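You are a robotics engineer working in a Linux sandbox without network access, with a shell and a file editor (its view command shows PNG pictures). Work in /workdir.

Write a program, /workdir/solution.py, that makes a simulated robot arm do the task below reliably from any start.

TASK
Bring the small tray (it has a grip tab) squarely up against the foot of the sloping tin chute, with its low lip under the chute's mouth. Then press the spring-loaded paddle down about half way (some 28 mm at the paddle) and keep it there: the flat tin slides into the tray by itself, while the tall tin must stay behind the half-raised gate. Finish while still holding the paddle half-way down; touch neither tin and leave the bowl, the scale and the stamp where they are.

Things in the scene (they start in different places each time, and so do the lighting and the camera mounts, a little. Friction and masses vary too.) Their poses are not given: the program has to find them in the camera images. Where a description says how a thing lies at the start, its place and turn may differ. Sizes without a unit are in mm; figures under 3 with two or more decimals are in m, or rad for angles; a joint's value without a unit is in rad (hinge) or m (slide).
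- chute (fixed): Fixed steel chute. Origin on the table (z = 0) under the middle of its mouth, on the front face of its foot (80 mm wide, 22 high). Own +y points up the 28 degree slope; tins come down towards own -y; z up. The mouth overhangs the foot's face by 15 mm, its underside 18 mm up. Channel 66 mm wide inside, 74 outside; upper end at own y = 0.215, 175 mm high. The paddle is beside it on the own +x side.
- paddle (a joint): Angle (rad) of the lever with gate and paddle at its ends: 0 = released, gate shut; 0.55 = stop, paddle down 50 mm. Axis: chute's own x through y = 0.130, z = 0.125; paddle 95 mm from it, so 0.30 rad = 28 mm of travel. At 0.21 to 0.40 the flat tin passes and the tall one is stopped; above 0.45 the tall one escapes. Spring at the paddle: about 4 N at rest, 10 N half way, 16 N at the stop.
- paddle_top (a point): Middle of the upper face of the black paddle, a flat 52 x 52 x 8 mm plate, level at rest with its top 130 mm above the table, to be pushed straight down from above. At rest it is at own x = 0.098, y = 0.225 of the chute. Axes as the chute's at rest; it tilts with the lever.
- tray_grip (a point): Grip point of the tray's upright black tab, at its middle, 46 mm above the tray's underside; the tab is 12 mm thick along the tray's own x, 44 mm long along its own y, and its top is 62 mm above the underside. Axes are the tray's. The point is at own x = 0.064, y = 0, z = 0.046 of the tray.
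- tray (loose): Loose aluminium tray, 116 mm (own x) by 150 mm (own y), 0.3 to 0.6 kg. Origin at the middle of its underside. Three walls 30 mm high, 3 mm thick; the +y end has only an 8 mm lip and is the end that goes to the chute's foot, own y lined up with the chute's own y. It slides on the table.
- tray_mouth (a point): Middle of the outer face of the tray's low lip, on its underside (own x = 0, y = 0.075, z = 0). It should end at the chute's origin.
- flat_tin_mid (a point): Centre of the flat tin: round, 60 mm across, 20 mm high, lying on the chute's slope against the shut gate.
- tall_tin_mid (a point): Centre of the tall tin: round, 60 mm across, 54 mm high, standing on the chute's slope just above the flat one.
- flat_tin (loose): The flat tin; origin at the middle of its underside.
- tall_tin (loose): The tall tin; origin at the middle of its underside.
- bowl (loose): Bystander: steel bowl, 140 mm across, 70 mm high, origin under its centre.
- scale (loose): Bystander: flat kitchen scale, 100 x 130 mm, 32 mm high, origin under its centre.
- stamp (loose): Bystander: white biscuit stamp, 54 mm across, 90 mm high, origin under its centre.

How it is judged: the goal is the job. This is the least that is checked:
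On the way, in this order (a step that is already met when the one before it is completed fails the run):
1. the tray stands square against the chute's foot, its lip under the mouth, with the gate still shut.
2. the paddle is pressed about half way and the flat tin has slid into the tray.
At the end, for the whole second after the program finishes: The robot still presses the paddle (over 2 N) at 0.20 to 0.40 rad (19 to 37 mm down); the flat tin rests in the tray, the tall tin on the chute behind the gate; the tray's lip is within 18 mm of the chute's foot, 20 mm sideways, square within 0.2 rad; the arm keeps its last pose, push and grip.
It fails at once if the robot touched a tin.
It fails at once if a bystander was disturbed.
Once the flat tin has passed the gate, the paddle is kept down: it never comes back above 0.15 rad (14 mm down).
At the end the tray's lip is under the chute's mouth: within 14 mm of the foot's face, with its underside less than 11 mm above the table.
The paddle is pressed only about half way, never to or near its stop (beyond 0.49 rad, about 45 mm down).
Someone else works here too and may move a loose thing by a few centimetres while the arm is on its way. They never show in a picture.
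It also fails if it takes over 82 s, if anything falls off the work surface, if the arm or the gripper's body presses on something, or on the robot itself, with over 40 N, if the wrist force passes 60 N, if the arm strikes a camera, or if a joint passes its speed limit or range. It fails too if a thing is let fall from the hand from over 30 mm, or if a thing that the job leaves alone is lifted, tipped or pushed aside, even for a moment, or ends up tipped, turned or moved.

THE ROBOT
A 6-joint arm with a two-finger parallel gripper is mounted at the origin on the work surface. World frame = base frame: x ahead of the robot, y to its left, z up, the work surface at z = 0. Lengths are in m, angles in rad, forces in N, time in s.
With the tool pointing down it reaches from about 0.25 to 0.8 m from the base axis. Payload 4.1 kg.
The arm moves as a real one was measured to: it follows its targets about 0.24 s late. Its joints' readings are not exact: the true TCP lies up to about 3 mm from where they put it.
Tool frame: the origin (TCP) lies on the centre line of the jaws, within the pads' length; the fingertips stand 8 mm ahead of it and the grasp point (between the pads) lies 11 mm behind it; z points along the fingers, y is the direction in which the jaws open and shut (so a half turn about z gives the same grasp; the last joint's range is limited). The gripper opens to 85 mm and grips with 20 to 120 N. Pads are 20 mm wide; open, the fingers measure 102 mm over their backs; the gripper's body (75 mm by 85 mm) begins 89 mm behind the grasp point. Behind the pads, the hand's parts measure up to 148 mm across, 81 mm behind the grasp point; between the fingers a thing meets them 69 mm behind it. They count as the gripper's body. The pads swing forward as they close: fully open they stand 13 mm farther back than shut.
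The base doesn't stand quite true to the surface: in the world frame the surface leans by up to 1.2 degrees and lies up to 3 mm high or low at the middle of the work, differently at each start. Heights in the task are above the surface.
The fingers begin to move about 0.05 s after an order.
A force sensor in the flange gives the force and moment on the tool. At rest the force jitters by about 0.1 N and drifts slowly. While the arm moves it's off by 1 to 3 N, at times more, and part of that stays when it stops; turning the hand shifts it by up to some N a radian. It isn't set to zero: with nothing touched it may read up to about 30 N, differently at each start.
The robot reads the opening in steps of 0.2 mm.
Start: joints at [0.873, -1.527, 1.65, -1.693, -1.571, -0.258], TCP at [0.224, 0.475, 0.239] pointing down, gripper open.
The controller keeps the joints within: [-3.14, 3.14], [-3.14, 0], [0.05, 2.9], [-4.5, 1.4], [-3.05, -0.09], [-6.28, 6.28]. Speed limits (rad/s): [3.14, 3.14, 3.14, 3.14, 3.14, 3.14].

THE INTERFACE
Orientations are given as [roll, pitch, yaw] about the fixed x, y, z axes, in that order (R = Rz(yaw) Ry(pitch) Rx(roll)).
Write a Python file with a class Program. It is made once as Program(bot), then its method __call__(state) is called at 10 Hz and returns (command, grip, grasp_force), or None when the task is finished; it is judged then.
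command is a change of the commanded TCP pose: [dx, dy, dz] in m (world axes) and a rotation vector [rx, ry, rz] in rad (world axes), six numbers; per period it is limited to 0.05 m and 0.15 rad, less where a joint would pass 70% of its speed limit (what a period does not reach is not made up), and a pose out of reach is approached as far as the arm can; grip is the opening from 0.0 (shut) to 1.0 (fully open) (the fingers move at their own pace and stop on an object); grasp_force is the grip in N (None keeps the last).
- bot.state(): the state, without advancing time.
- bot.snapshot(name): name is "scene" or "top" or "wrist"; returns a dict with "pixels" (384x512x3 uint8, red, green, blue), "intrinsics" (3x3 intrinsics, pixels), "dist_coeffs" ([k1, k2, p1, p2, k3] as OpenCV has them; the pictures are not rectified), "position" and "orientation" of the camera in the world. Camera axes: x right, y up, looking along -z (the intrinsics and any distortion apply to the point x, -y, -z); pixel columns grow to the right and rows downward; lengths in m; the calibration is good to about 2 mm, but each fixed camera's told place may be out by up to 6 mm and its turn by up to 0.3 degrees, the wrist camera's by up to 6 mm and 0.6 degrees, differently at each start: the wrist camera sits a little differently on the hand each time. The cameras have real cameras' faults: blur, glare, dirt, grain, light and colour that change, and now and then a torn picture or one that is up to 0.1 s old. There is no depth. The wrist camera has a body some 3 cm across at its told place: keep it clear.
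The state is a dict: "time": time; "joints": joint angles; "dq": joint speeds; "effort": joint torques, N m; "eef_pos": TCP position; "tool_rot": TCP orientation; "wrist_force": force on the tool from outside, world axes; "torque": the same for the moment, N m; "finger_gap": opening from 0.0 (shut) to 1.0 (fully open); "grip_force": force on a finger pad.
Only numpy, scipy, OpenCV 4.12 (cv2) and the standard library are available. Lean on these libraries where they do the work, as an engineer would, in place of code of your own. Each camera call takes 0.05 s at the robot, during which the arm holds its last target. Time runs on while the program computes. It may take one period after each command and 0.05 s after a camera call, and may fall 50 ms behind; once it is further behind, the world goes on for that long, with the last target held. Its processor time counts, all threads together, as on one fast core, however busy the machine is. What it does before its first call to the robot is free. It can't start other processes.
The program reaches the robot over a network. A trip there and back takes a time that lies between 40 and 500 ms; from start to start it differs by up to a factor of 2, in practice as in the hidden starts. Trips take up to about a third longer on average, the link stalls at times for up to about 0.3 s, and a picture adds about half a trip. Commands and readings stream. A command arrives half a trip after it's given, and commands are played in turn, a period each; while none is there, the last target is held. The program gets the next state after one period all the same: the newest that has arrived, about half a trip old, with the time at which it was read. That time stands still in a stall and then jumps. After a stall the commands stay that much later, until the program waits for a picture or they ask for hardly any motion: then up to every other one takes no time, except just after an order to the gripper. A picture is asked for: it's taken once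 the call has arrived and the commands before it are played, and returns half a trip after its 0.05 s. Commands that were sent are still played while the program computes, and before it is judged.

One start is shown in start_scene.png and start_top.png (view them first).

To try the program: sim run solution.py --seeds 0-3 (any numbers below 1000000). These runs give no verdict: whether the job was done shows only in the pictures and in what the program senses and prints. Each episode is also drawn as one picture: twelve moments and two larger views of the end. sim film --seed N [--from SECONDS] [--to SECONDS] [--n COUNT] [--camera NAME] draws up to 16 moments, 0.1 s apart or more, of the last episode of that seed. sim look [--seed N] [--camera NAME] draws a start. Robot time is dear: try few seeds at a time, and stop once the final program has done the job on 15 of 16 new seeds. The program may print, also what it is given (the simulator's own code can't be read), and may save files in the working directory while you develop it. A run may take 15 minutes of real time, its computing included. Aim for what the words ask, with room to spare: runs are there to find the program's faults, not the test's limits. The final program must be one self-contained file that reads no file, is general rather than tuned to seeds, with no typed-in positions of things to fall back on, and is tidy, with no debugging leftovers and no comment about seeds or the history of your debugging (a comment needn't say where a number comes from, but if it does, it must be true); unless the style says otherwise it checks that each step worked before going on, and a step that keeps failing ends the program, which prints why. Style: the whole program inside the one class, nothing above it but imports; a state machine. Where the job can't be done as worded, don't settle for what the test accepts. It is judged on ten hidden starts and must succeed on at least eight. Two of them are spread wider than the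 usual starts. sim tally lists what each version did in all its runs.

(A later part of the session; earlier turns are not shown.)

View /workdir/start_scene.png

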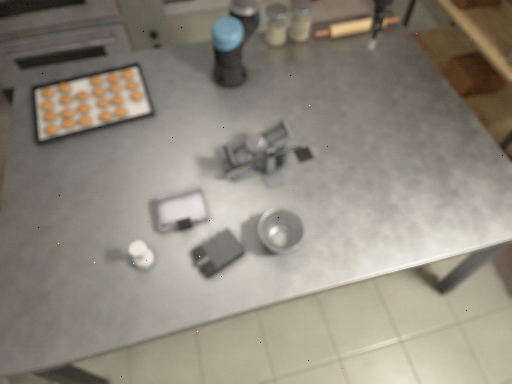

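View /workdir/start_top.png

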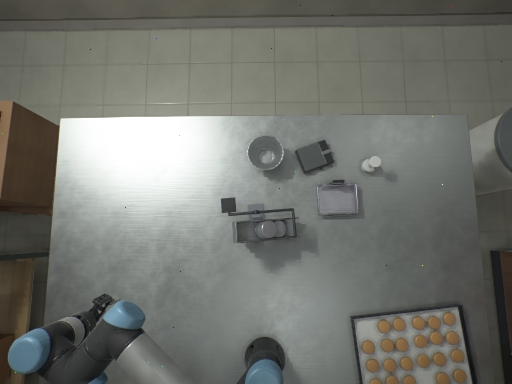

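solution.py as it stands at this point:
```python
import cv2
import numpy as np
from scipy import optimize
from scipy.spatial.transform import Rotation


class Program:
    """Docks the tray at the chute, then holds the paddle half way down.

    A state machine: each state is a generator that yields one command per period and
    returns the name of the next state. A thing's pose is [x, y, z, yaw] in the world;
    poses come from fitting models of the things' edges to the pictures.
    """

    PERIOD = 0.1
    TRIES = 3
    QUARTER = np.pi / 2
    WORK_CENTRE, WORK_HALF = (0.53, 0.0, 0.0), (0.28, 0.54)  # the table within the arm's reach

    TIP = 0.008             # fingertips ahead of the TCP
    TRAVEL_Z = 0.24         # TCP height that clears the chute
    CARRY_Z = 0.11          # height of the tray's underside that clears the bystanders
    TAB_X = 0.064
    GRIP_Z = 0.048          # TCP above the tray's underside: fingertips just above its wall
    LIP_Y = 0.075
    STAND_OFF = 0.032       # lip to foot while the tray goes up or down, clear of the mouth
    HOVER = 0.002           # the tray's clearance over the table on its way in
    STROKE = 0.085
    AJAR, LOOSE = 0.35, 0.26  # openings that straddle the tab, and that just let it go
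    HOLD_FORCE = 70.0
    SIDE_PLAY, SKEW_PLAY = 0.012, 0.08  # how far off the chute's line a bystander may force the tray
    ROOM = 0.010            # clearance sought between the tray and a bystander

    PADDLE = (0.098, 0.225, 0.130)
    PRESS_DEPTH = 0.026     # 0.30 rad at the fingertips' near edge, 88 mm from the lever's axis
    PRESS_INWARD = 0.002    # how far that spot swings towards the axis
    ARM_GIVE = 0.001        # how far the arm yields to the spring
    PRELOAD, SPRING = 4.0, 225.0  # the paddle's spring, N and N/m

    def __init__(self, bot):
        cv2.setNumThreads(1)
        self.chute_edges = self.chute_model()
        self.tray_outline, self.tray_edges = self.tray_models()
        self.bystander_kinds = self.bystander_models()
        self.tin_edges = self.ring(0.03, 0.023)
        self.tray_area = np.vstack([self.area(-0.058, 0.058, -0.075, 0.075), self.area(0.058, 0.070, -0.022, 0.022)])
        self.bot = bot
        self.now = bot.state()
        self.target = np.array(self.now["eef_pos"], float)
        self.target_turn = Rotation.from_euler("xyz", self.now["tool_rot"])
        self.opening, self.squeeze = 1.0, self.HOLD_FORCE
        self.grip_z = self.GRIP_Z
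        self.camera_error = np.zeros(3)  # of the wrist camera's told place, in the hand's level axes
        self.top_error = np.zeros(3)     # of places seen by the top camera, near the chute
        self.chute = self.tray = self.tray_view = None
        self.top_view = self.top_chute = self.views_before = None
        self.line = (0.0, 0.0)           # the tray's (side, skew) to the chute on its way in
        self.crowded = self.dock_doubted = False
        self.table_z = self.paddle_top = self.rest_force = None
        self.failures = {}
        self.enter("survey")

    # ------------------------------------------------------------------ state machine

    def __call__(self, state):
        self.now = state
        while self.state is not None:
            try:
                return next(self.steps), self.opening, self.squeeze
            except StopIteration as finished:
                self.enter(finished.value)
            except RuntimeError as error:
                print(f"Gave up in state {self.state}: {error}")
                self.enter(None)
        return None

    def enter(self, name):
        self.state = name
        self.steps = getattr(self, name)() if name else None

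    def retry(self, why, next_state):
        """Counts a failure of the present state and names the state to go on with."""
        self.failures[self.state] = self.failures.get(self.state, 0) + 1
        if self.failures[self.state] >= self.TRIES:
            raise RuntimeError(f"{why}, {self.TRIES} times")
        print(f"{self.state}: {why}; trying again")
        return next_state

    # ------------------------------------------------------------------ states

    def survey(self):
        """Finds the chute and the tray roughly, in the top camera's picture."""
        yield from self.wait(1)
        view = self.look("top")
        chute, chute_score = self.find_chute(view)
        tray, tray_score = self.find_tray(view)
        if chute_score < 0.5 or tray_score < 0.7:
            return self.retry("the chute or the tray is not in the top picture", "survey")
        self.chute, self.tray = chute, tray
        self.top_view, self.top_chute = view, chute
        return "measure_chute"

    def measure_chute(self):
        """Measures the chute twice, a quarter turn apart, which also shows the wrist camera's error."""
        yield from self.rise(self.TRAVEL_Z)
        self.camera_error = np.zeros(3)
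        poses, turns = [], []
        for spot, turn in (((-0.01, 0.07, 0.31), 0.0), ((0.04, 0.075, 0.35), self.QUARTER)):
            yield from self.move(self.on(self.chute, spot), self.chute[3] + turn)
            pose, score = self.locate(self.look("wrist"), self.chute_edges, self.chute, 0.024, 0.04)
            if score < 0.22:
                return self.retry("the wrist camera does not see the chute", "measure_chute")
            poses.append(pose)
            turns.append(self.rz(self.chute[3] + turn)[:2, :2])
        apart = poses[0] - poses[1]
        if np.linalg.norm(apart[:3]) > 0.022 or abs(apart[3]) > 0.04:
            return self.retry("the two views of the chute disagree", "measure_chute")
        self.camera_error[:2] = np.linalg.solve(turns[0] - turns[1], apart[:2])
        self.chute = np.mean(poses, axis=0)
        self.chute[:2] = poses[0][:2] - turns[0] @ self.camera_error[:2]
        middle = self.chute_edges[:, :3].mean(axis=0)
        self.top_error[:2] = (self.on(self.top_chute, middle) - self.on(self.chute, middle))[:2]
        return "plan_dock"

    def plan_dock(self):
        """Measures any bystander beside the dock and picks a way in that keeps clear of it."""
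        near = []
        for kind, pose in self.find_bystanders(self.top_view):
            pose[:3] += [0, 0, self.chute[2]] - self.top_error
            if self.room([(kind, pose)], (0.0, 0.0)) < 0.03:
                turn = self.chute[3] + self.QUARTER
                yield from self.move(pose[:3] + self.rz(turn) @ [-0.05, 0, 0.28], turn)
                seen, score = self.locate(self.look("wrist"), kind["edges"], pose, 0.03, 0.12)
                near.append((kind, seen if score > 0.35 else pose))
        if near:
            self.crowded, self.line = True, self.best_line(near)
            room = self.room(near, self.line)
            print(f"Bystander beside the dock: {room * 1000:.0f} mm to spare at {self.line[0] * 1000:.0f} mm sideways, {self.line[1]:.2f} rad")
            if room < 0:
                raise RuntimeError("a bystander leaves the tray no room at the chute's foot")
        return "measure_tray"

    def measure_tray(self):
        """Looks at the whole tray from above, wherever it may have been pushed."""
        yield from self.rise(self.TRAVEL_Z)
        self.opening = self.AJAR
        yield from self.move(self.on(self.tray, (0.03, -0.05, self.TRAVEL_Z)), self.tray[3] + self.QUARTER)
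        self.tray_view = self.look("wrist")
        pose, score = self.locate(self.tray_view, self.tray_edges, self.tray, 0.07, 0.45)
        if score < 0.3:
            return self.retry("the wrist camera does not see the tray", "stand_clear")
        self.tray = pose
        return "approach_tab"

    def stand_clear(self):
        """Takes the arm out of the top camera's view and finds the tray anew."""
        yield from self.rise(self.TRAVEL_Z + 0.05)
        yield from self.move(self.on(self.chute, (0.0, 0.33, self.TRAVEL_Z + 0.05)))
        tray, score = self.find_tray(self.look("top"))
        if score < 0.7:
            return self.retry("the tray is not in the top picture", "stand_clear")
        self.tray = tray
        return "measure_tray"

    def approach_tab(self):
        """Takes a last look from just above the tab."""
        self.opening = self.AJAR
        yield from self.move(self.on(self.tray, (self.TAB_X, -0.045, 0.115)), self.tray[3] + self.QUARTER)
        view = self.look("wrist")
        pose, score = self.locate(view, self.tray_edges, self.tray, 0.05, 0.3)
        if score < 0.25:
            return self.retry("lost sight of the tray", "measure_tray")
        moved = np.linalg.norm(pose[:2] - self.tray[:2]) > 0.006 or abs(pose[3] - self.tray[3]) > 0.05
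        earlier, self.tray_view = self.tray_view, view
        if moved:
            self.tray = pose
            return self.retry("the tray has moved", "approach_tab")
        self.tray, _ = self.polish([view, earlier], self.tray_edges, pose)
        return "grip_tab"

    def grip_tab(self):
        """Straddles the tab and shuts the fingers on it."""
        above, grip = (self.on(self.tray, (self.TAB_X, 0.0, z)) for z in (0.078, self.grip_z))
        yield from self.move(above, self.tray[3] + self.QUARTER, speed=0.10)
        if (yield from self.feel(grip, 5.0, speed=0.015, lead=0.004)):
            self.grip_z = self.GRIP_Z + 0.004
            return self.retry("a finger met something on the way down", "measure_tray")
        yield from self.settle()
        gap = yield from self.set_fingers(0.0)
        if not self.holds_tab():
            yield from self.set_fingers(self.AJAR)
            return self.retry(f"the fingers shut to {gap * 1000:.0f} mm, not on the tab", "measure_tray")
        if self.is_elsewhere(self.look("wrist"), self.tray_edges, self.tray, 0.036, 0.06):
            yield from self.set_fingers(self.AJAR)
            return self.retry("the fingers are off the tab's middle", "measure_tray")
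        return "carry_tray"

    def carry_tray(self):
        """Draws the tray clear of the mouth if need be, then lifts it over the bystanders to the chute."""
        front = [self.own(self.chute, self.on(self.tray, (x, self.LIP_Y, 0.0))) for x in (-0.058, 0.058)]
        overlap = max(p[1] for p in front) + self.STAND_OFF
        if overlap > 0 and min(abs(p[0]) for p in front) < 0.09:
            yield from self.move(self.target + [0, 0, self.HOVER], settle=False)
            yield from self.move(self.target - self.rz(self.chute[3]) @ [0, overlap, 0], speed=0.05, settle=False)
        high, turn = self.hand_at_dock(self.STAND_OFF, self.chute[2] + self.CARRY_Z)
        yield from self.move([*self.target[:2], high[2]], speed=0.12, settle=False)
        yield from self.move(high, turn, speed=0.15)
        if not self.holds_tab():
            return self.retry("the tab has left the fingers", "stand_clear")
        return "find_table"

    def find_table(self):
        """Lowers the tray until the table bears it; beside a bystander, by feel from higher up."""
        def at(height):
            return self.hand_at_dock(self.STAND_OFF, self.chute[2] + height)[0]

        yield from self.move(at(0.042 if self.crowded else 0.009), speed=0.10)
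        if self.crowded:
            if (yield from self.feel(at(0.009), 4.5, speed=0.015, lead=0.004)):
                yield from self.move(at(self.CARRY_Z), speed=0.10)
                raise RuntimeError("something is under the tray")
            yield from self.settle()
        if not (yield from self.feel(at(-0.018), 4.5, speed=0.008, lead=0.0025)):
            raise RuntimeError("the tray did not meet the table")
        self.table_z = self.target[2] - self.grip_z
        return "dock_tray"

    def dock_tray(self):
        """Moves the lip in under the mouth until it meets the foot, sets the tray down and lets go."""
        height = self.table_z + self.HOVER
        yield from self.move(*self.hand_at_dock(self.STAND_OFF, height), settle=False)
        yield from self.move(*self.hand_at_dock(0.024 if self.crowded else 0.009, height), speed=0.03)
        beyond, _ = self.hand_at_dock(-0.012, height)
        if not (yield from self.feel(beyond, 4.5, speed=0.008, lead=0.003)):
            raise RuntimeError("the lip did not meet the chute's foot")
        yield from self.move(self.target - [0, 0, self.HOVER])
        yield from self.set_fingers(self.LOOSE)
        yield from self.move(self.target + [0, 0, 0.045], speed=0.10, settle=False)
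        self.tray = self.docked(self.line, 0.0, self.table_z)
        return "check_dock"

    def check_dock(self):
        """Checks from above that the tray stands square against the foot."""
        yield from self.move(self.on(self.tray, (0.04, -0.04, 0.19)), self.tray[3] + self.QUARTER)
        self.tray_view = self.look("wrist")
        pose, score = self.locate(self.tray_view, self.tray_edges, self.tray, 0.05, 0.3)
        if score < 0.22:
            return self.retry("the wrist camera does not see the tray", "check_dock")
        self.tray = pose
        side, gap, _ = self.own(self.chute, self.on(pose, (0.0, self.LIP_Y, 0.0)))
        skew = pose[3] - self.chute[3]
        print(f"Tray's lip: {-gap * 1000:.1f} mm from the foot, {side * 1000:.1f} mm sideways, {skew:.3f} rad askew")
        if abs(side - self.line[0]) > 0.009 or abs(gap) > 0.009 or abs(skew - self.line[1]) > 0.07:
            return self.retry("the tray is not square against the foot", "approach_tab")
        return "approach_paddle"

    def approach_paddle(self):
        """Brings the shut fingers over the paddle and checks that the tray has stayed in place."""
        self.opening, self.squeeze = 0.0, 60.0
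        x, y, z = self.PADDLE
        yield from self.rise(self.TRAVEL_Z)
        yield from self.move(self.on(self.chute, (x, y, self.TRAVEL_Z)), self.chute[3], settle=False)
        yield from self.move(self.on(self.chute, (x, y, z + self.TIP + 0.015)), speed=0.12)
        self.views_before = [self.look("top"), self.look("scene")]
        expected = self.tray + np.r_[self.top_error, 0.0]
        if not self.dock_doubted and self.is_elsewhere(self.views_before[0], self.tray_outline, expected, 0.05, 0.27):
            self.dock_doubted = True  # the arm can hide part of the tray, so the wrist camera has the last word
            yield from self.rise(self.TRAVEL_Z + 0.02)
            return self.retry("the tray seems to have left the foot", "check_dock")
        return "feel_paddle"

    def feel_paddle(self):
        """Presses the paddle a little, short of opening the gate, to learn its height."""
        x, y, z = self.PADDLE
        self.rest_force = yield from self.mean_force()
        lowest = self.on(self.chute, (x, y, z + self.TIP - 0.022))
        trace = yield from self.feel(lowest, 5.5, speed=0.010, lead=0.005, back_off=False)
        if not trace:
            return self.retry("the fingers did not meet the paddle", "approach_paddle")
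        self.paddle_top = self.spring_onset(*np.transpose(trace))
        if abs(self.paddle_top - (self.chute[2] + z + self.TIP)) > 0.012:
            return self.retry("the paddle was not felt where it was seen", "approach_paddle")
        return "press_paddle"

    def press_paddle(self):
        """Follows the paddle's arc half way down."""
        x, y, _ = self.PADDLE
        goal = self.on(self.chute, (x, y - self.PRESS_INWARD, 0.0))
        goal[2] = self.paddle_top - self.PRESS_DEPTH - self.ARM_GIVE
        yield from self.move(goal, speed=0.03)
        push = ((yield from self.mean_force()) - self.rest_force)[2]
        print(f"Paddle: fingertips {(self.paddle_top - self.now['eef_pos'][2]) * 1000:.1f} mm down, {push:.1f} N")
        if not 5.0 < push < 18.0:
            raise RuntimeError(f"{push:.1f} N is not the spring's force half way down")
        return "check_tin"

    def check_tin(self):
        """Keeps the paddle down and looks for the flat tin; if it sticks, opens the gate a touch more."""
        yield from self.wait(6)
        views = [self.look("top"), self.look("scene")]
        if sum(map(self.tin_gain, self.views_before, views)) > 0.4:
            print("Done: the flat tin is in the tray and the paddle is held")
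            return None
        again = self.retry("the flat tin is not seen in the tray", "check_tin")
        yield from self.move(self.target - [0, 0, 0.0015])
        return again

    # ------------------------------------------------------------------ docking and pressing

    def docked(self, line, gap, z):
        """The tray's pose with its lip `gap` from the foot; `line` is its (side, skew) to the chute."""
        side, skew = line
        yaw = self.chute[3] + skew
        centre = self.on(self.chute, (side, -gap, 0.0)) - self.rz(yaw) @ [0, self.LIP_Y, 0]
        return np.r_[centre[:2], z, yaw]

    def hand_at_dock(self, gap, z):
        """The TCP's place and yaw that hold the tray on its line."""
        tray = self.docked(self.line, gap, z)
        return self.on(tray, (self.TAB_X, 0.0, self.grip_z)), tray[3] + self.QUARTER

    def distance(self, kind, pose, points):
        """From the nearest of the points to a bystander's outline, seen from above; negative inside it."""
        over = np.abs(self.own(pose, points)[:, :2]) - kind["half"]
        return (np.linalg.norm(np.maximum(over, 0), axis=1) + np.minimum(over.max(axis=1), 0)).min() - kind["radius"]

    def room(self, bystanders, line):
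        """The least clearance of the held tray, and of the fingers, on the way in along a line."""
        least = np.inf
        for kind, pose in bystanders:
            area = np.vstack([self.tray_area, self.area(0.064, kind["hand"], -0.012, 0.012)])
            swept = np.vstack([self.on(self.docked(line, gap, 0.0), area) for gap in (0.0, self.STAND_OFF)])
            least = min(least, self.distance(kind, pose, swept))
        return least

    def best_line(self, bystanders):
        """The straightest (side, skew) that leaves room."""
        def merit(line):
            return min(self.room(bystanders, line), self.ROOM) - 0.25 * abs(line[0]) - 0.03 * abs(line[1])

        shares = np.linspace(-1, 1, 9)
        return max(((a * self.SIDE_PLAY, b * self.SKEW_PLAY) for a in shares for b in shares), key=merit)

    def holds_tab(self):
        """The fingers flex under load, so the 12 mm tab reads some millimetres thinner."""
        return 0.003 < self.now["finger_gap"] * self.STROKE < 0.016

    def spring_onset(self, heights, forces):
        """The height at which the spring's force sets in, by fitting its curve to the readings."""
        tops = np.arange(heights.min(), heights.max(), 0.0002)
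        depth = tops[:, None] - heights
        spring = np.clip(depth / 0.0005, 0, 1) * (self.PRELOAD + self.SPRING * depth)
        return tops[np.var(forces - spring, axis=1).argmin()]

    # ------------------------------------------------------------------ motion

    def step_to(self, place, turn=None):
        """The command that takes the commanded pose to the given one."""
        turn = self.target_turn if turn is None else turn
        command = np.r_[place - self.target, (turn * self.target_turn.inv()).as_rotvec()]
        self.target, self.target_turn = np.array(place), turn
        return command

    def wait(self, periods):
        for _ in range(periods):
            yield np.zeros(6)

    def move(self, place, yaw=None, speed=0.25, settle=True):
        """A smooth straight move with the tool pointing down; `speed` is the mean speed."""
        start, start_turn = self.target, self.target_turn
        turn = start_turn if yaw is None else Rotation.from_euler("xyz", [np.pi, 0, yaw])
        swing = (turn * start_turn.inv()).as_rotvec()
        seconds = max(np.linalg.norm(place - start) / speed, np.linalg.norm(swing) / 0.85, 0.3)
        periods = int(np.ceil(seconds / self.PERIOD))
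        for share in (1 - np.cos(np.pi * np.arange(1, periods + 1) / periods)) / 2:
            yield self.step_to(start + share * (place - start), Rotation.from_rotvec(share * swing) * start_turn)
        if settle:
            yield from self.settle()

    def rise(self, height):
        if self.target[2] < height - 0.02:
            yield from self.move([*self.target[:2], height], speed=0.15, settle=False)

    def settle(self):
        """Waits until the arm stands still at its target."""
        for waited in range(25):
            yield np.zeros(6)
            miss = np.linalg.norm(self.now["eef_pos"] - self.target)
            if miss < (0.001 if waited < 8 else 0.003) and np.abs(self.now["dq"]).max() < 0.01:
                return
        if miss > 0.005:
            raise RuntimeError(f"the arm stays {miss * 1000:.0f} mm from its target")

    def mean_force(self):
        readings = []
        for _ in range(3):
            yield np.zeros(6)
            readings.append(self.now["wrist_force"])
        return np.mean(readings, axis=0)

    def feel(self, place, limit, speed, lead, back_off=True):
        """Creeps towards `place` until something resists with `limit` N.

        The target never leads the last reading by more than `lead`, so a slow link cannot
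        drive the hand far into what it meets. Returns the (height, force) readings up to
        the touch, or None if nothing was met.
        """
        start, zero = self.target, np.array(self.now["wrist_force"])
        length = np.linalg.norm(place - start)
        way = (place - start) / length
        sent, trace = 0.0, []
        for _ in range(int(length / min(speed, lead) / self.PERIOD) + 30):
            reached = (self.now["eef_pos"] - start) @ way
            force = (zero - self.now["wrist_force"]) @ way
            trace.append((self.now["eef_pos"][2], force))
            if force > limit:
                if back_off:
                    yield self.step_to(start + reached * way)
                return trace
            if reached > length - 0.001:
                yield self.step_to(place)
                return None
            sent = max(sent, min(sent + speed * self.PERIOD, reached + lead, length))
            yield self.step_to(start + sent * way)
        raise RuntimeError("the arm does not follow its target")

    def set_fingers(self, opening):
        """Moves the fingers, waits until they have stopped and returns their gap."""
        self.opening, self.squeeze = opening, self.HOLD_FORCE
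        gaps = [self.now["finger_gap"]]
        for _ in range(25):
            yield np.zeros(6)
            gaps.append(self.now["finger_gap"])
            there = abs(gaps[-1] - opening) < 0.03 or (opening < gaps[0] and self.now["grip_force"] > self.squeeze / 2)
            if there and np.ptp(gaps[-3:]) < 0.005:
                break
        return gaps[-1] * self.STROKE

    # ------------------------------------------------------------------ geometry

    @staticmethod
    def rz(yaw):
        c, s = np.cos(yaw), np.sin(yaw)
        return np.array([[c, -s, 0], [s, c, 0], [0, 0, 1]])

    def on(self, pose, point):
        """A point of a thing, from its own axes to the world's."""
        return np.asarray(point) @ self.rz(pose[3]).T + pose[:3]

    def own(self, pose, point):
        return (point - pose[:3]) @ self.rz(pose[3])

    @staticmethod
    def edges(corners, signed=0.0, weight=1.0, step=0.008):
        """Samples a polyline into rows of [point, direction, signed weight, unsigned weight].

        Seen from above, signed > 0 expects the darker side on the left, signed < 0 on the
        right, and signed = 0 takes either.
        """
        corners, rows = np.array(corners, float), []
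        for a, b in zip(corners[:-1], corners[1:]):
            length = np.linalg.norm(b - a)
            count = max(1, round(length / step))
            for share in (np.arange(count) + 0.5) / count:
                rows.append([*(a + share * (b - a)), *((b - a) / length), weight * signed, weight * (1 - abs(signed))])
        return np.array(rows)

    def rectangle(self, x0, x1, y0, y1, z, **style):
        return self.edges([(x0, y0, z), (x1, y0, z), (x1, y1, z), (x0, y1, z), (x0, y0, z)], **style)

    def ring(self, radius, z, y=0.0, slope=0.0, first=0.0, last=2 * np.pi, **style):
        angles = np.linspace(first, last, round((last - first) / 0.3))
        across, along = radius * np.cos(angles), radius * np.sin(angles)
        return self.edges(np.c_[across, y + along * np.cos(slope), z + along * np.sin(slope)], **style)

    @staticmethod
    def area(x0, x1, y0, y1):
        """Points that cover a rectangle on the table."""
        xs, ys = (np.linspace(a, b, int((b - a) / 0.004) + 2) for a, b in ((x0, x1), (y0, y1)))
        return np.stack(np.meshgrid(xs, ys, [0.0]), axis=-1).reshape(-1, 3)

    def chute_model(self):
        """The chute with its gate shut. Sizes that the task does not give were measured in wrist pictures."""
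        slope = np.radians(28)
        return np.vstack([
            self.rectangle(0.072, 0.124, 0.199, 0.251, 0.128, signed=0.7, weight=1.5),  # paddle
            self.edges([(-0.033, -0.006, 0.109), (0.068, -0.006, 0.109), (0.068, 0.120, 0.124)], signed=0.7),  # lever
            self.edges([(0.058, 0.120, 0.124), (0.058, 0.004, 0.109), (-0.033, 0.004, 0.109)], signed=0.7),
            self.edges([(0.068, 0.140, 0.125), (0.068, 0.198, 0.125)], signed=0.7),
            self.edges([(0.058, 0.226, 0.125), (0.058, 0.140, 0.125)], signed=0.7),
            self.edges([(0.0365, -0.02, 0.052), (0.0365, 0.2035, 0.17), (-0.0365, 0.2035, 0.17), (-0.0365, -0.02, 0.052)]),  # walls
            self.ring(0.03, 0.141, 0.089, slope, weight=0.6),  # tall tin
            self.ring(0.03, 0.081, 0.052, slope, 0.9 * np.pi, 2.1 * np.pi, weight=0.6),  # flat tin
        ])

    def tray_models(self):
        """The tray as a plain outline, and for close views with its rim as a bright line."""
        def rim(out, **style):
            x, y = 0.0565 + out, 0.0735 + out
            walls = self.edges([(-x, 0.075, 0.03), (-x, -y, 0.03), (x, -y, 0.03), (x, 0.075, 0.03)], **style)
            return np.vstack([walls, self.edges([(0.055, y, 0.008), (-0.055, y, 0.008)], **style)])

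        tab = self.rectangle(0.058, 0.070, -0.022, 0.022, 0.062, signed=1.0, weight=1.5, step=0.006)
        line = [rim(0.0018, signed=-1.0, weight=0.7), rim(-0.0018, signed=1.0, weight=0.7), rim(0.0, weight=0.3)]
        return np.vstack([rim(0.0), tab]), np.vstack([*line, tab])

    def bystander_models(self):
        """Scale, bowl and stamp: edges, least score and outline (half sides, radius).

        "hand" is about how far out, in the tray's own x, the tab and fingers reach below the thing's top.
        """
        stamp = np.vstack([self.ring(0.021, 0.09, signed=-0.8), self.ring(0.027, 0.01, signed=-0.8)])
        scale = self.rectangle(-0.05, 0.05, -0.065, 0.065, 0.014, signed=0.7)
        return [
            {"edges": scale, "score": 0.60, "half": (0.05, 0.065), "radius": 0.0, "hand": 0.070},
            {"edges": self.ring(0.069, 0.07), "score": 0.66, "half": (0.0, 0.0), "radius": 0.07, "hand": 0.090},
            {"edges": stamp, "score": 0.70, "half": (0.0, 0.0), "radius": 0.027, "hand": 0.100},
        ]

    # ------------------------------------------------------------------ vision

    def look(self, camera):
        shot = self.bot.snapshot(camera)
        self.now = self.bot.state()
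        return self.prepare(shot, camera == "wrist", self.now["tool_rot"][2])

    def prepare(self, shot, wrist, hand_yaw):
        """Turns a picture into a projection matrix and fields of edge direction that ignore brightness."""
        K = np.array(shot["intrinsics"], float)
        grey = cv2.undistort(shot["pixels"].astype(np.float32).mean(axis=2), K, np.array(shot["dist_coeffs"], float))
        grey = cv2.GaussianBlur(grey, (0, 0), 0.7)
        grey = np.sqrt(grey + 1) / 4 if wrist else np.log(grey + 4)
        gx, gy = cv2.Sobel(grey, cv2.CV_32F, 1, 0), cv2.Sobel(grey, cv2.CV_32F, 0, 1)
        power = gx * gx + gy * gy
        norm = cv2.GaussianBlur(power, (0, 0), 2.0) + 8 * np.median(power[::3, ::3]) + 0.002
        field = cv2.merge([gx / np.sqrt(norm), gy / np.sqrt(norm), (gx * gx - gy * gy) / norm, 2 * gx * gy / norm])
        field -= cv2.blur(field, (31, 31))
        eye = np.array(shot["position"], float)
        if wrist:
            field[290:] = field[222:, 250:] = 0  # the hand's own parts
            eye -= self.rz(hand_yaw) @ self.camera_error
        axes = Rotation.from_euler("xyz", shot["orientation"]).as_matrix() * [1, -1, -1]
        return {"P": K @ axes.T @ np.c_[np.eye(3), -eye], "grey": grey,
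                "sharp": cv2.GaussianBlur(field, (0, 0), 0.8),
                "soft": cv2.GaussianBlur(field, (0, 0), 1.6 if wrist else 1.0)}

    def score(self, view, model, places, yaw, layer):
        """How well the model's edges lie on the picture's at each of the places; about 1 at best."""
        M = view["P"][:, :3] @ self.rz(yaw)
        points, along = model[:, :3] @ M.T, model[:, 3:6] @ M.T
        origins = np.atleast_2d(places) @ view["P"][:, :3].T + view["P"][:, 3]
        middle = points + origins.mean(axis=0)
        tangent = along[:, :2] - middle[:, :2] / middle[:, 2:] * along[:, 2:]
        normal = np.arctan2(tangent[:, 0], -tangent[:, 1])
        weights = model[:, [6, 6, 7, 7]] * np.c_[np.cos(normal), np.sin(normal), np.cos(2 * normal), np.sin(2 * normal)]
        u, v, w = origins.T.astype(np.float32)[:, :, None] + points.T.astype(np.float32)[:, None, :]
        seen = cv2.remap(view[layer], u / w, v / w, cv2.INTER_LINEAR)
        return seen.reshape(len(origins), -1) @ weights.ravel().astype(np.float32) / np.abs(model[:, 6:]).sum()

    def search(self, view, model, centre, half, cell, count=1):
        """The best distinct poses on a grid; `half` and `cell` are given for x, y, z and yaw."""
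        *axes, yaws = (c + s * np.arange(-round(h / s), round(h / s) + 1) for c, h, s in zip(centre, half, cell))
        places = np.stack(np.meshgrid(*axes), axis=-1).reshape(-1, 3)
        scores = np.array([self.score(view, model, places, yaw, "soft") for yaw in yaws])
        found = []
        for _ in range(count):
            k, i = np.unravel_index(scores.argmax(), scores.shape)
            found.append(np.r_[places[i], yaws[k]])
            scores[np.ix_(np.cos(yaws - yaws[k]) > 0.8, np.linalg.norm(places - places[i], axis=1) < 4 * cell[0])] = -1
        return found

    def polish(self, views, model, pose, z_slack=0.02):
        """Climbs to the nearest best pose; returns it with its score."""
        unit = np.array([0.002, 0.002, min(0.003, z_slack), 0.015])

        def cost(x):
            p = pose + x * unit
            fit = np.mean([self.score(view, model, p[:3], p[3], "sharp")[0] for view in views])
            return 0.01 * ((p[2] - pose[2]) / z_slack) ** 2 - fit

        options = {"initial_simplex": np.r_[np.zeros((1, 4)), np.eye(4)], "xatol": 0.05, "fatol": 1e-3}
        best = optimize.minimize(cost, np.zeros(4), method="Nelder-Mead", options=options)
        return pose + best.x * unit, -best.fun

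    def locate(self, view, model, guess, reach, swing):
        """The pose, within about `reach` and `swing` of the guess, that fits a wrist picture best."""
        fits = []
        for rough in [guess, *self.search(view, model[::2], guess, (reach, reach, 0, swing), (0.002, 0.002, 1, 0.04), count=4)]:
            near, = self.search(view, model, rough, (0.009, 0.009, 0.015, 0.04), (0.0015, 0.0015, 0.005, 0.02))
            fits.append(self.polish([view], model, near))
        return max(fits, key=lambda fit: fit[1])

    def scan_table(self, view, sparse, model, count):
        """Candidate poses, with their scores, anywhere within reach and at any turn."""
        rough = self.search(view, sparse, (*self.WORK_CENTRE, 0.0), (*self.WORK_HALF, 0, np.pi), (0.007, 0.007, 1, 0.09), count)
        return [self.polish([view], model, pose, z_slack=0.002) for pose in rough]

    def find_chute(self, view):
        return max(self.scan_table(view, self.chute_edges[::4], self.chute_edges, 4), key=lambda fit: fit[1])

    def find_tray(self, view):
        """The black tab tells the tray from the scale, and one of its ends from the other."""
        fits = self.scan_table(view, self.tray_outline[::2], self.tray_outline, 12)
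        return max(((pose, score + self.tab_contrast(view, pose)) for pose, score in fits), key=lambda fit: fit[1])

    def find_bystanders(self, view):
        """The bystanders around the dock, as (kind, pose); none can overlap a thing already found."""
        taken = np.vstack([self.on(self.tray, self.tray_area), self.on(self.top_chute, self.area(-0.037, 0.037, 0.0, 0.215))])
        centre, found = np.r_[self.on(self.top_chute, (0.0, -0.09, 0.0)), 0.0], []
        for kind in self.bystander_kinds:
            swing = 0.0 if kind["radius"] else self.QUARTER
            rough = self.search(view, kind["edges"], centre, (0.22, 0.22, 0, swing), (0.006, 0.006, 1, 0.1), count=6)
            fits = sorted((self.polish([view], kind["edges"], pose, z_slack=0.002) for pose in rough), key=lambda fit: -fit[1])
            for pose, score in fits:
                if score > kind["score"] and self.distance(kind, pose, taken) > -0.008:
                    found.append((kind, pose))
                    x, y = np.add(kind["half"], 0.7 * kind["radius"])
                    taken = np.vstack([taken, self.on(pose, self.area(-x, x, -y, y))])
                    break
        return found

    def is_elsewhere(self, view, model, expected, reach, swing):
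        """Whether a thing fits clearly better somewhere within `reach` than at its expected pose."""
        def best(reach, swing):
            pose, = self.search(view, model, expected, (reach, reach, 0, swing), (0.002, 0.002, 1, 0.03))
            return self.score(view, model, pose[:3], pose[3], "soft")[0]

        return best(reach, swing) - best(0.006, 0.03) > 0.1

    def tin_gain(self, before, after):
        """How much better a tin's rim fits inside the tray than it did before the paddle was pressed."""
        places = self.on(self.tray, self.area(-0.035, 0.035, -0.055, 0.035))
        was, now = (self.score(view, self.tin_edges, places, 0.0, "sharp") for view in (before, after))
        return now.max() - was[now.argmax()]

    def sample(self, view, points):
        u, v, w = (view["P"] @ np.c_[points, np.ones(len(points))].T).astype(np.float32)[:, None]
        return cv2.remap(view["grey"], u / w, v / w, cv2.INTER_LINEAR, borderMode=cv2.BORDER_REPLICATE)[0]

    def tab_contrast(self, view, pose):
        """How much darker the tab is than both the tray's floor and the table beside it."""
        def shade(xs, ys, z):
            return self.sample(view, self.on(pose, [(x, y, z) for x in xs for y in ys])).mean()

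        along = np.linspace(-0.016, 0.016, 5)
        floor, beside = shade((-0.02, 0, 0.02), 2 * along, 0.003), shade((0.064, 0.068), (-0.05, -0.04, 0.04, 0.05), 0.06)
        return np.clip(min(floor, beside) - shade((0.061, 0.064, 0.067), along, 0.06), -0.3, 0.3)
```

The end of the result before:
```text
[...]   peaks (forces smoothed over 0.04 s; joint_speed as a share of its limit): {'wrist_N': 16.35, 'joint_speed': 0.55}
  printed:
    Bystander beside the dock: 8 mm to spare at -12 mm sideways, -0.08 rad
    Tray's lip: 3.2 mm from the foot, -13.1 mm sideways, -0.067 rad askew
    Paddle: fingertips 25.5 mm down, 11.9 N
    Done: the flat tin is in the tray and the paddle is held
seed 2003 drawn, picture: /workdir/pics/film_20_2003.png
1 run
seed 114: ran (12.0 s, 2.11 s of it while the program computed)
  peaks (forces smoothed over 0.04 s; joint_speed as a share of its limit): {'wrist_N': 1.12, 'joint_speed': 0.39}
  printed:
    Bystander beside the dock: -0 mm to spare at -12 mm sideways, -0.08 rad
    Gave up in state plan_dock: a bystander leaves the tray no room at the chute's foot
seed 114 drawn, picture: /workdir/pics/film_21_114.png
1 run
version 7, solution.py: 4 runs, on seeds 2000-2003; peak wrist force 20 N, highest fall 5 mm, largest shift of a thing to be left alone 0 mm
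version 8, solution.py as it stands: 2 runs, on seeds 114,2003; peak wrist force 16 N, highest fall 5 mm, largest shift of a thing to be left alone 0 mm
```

```bash
cd /workdir; python3 - <<'E'
s=open('solution.py').read()
def rep(a,b):
    global s
    assert s.count(a)==1,a
    s=s.replace(a,b)
rep("np.vstack([self.area(-0.058, 0.058, -0.075, 0.075), self.area(0.058, 0.070, -0.022, 0.022)])","self.area(-0.058, 0.058, -0.075, 0.075)")
rep('self.area(0.064, kind["hand"], -0.012, 0.012)','kind["hand"]')
rep('''        "hand" is about how far out, in the tray's own x, the tab and fingers reach below the thing's top.
''','''        "hand" is the area beside the tray, in its own axes, where the tab or a finger could meet the
        thing. The tab passes over the scale's body and could meet only its narrower platform.
''')
rep('''        return [
            {"edges": scale, "score": 0.60, "half": (0.05, 0.065), "radius": 0.0, "hand": 0.070},
            {"edges": self.ring(0.069, 0.07), "score": 0.66, "half": (0.0, 0.0), "radius": 0.07, "hand": 0.090},
            {"edges": stamp, "score": 0.70, "half": (0.0, 0.0), "radius": 0.027, "hand": 0.100},
''','''        bowl = self.ring(0.069, 0.07)
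        return [
            {"edges": scale, "score": 0.60, "half": (0.05, 0.065), "radius": 0.0, "hand": self.area(0.058, 0.067, -0.022, 0.022)},
            {"edges": bowl, "score": 0.66, "half": (0.0, 0.0), "radius": 0.07, "hand": self.area(0.058, 0.090, -0.012, 0.012)},
            {"edges": stamp, "score": 0.70, "half": (0.0, 0.0), "radius": 0.027, "hand": self.area(0.058, 0.100, -0.016, 0.016)},
''')
open('solution.py','w').write(s)
E
sim run solution.py --seeds 114; sim run solution.py --seeds 3000-3003;  sim tally | tail -1
```

```text
seed 114: ran (49.01 s, 3.53 s of it while the program computed)
  peaks (forces smoothed over 0.04 s; joint_speed as a share of its limit): {'wrist_N': 12.01, 'joint_speed': 0.54}
  printed:
    Bystander beside the dock: 3 mm to spare at -12 mm sideways, -0.08 rad
    Tray's lip: -4.5 mm from the foot, -8.6 mm sideways, -0.060 rad askew
    Paddle: fingertips 25.6 mm down, 11.8 N
    Done: the flat tin is in the tray and the paddle is held
seed 114 drawn, picture: /workdir/pics/film_22_114.png
1 run
seed 3000: ran (45.36 s, 4.99 s of it while the program computed)
  peaks (forces smoothed over 0.04 s; joint_speed as a share of its limit): {'wrist_N': 19.71, 'joint_speed': 0.57}; upsets: ['tray was moved 17 mm at 11.7 s']
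  printed:
    Tray's lip: 1.2 mm from the foot, -1.4 mm sideways, 0.000 rad askew
    Paddle: fingertips 25.8 mm down, 11.2 N
    Done: the flat tin is in the tray and the paddle is held
seed 3001: ran (46.03 s, 4.88 s of it while the program computed)
  peaks (forces smoothed over 0.04 s; joint_speed as a share of its limit): {'wrist_N': 21.71, 'joint_speed': 0.57}
  printed:
    Tray's lip: -1.4 mm from the foot, -0.0 mm sideways, -0.004 rad askew
    Paddle: fingertips 26.0 mm down, 11.4 N
    Done: the flat tin is in the tray and the paddle is held
seed 3002: ran (44.71 s, 5.13 s of it while the program computed)
  peaks (forces smoothed over 0.04 s; joint_speed as a share of its limit): {'wrist_N': 15.19, 'joint_speed': 0.56}
  printed:
    Tray's lip: 1.2 mm from the foot, -0.3 mm sideways, 0.004 rad askew
    Paddle: fingertips 25.9 mm down, 11.7 N
    Done: the flat tin is in the tray and the paddle is held
seed 3003: ran (44.53 s, 3.89 s of it while the program computed)
  peaks (forces smoothed over 0.04 s; joint_speed as a share of its limit): {'wrist_N': 16.11, 'joint_speed': 0.56}
  printed:
    Tray's lip: -0.0 mm from the foot, 0.5 mm sideways, -0.001 rad askew
    Paddle: fingertips 25.7 mm down, 12.7 N
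    Done: the flat tin is in the tray and the paddle is held
seed 3000 drawn, picture: /workdir/pics/film_26_3000.png
seed 3001 drawn, picture: /workdir/pics/film_26_3001.png
seed 3002 drawn, picture: /workdir/pics/film_26_3002.png
seed 3003 drawn, picture: /workdir/pics/film_26_3003.png
4 run
version 9, solution.py as it stands: 5 runs, on seeds 114,3000-3003; peak wrist force 22 N, highest fall 6 mm, largest shift of a thing to be left alone 0 mm
```

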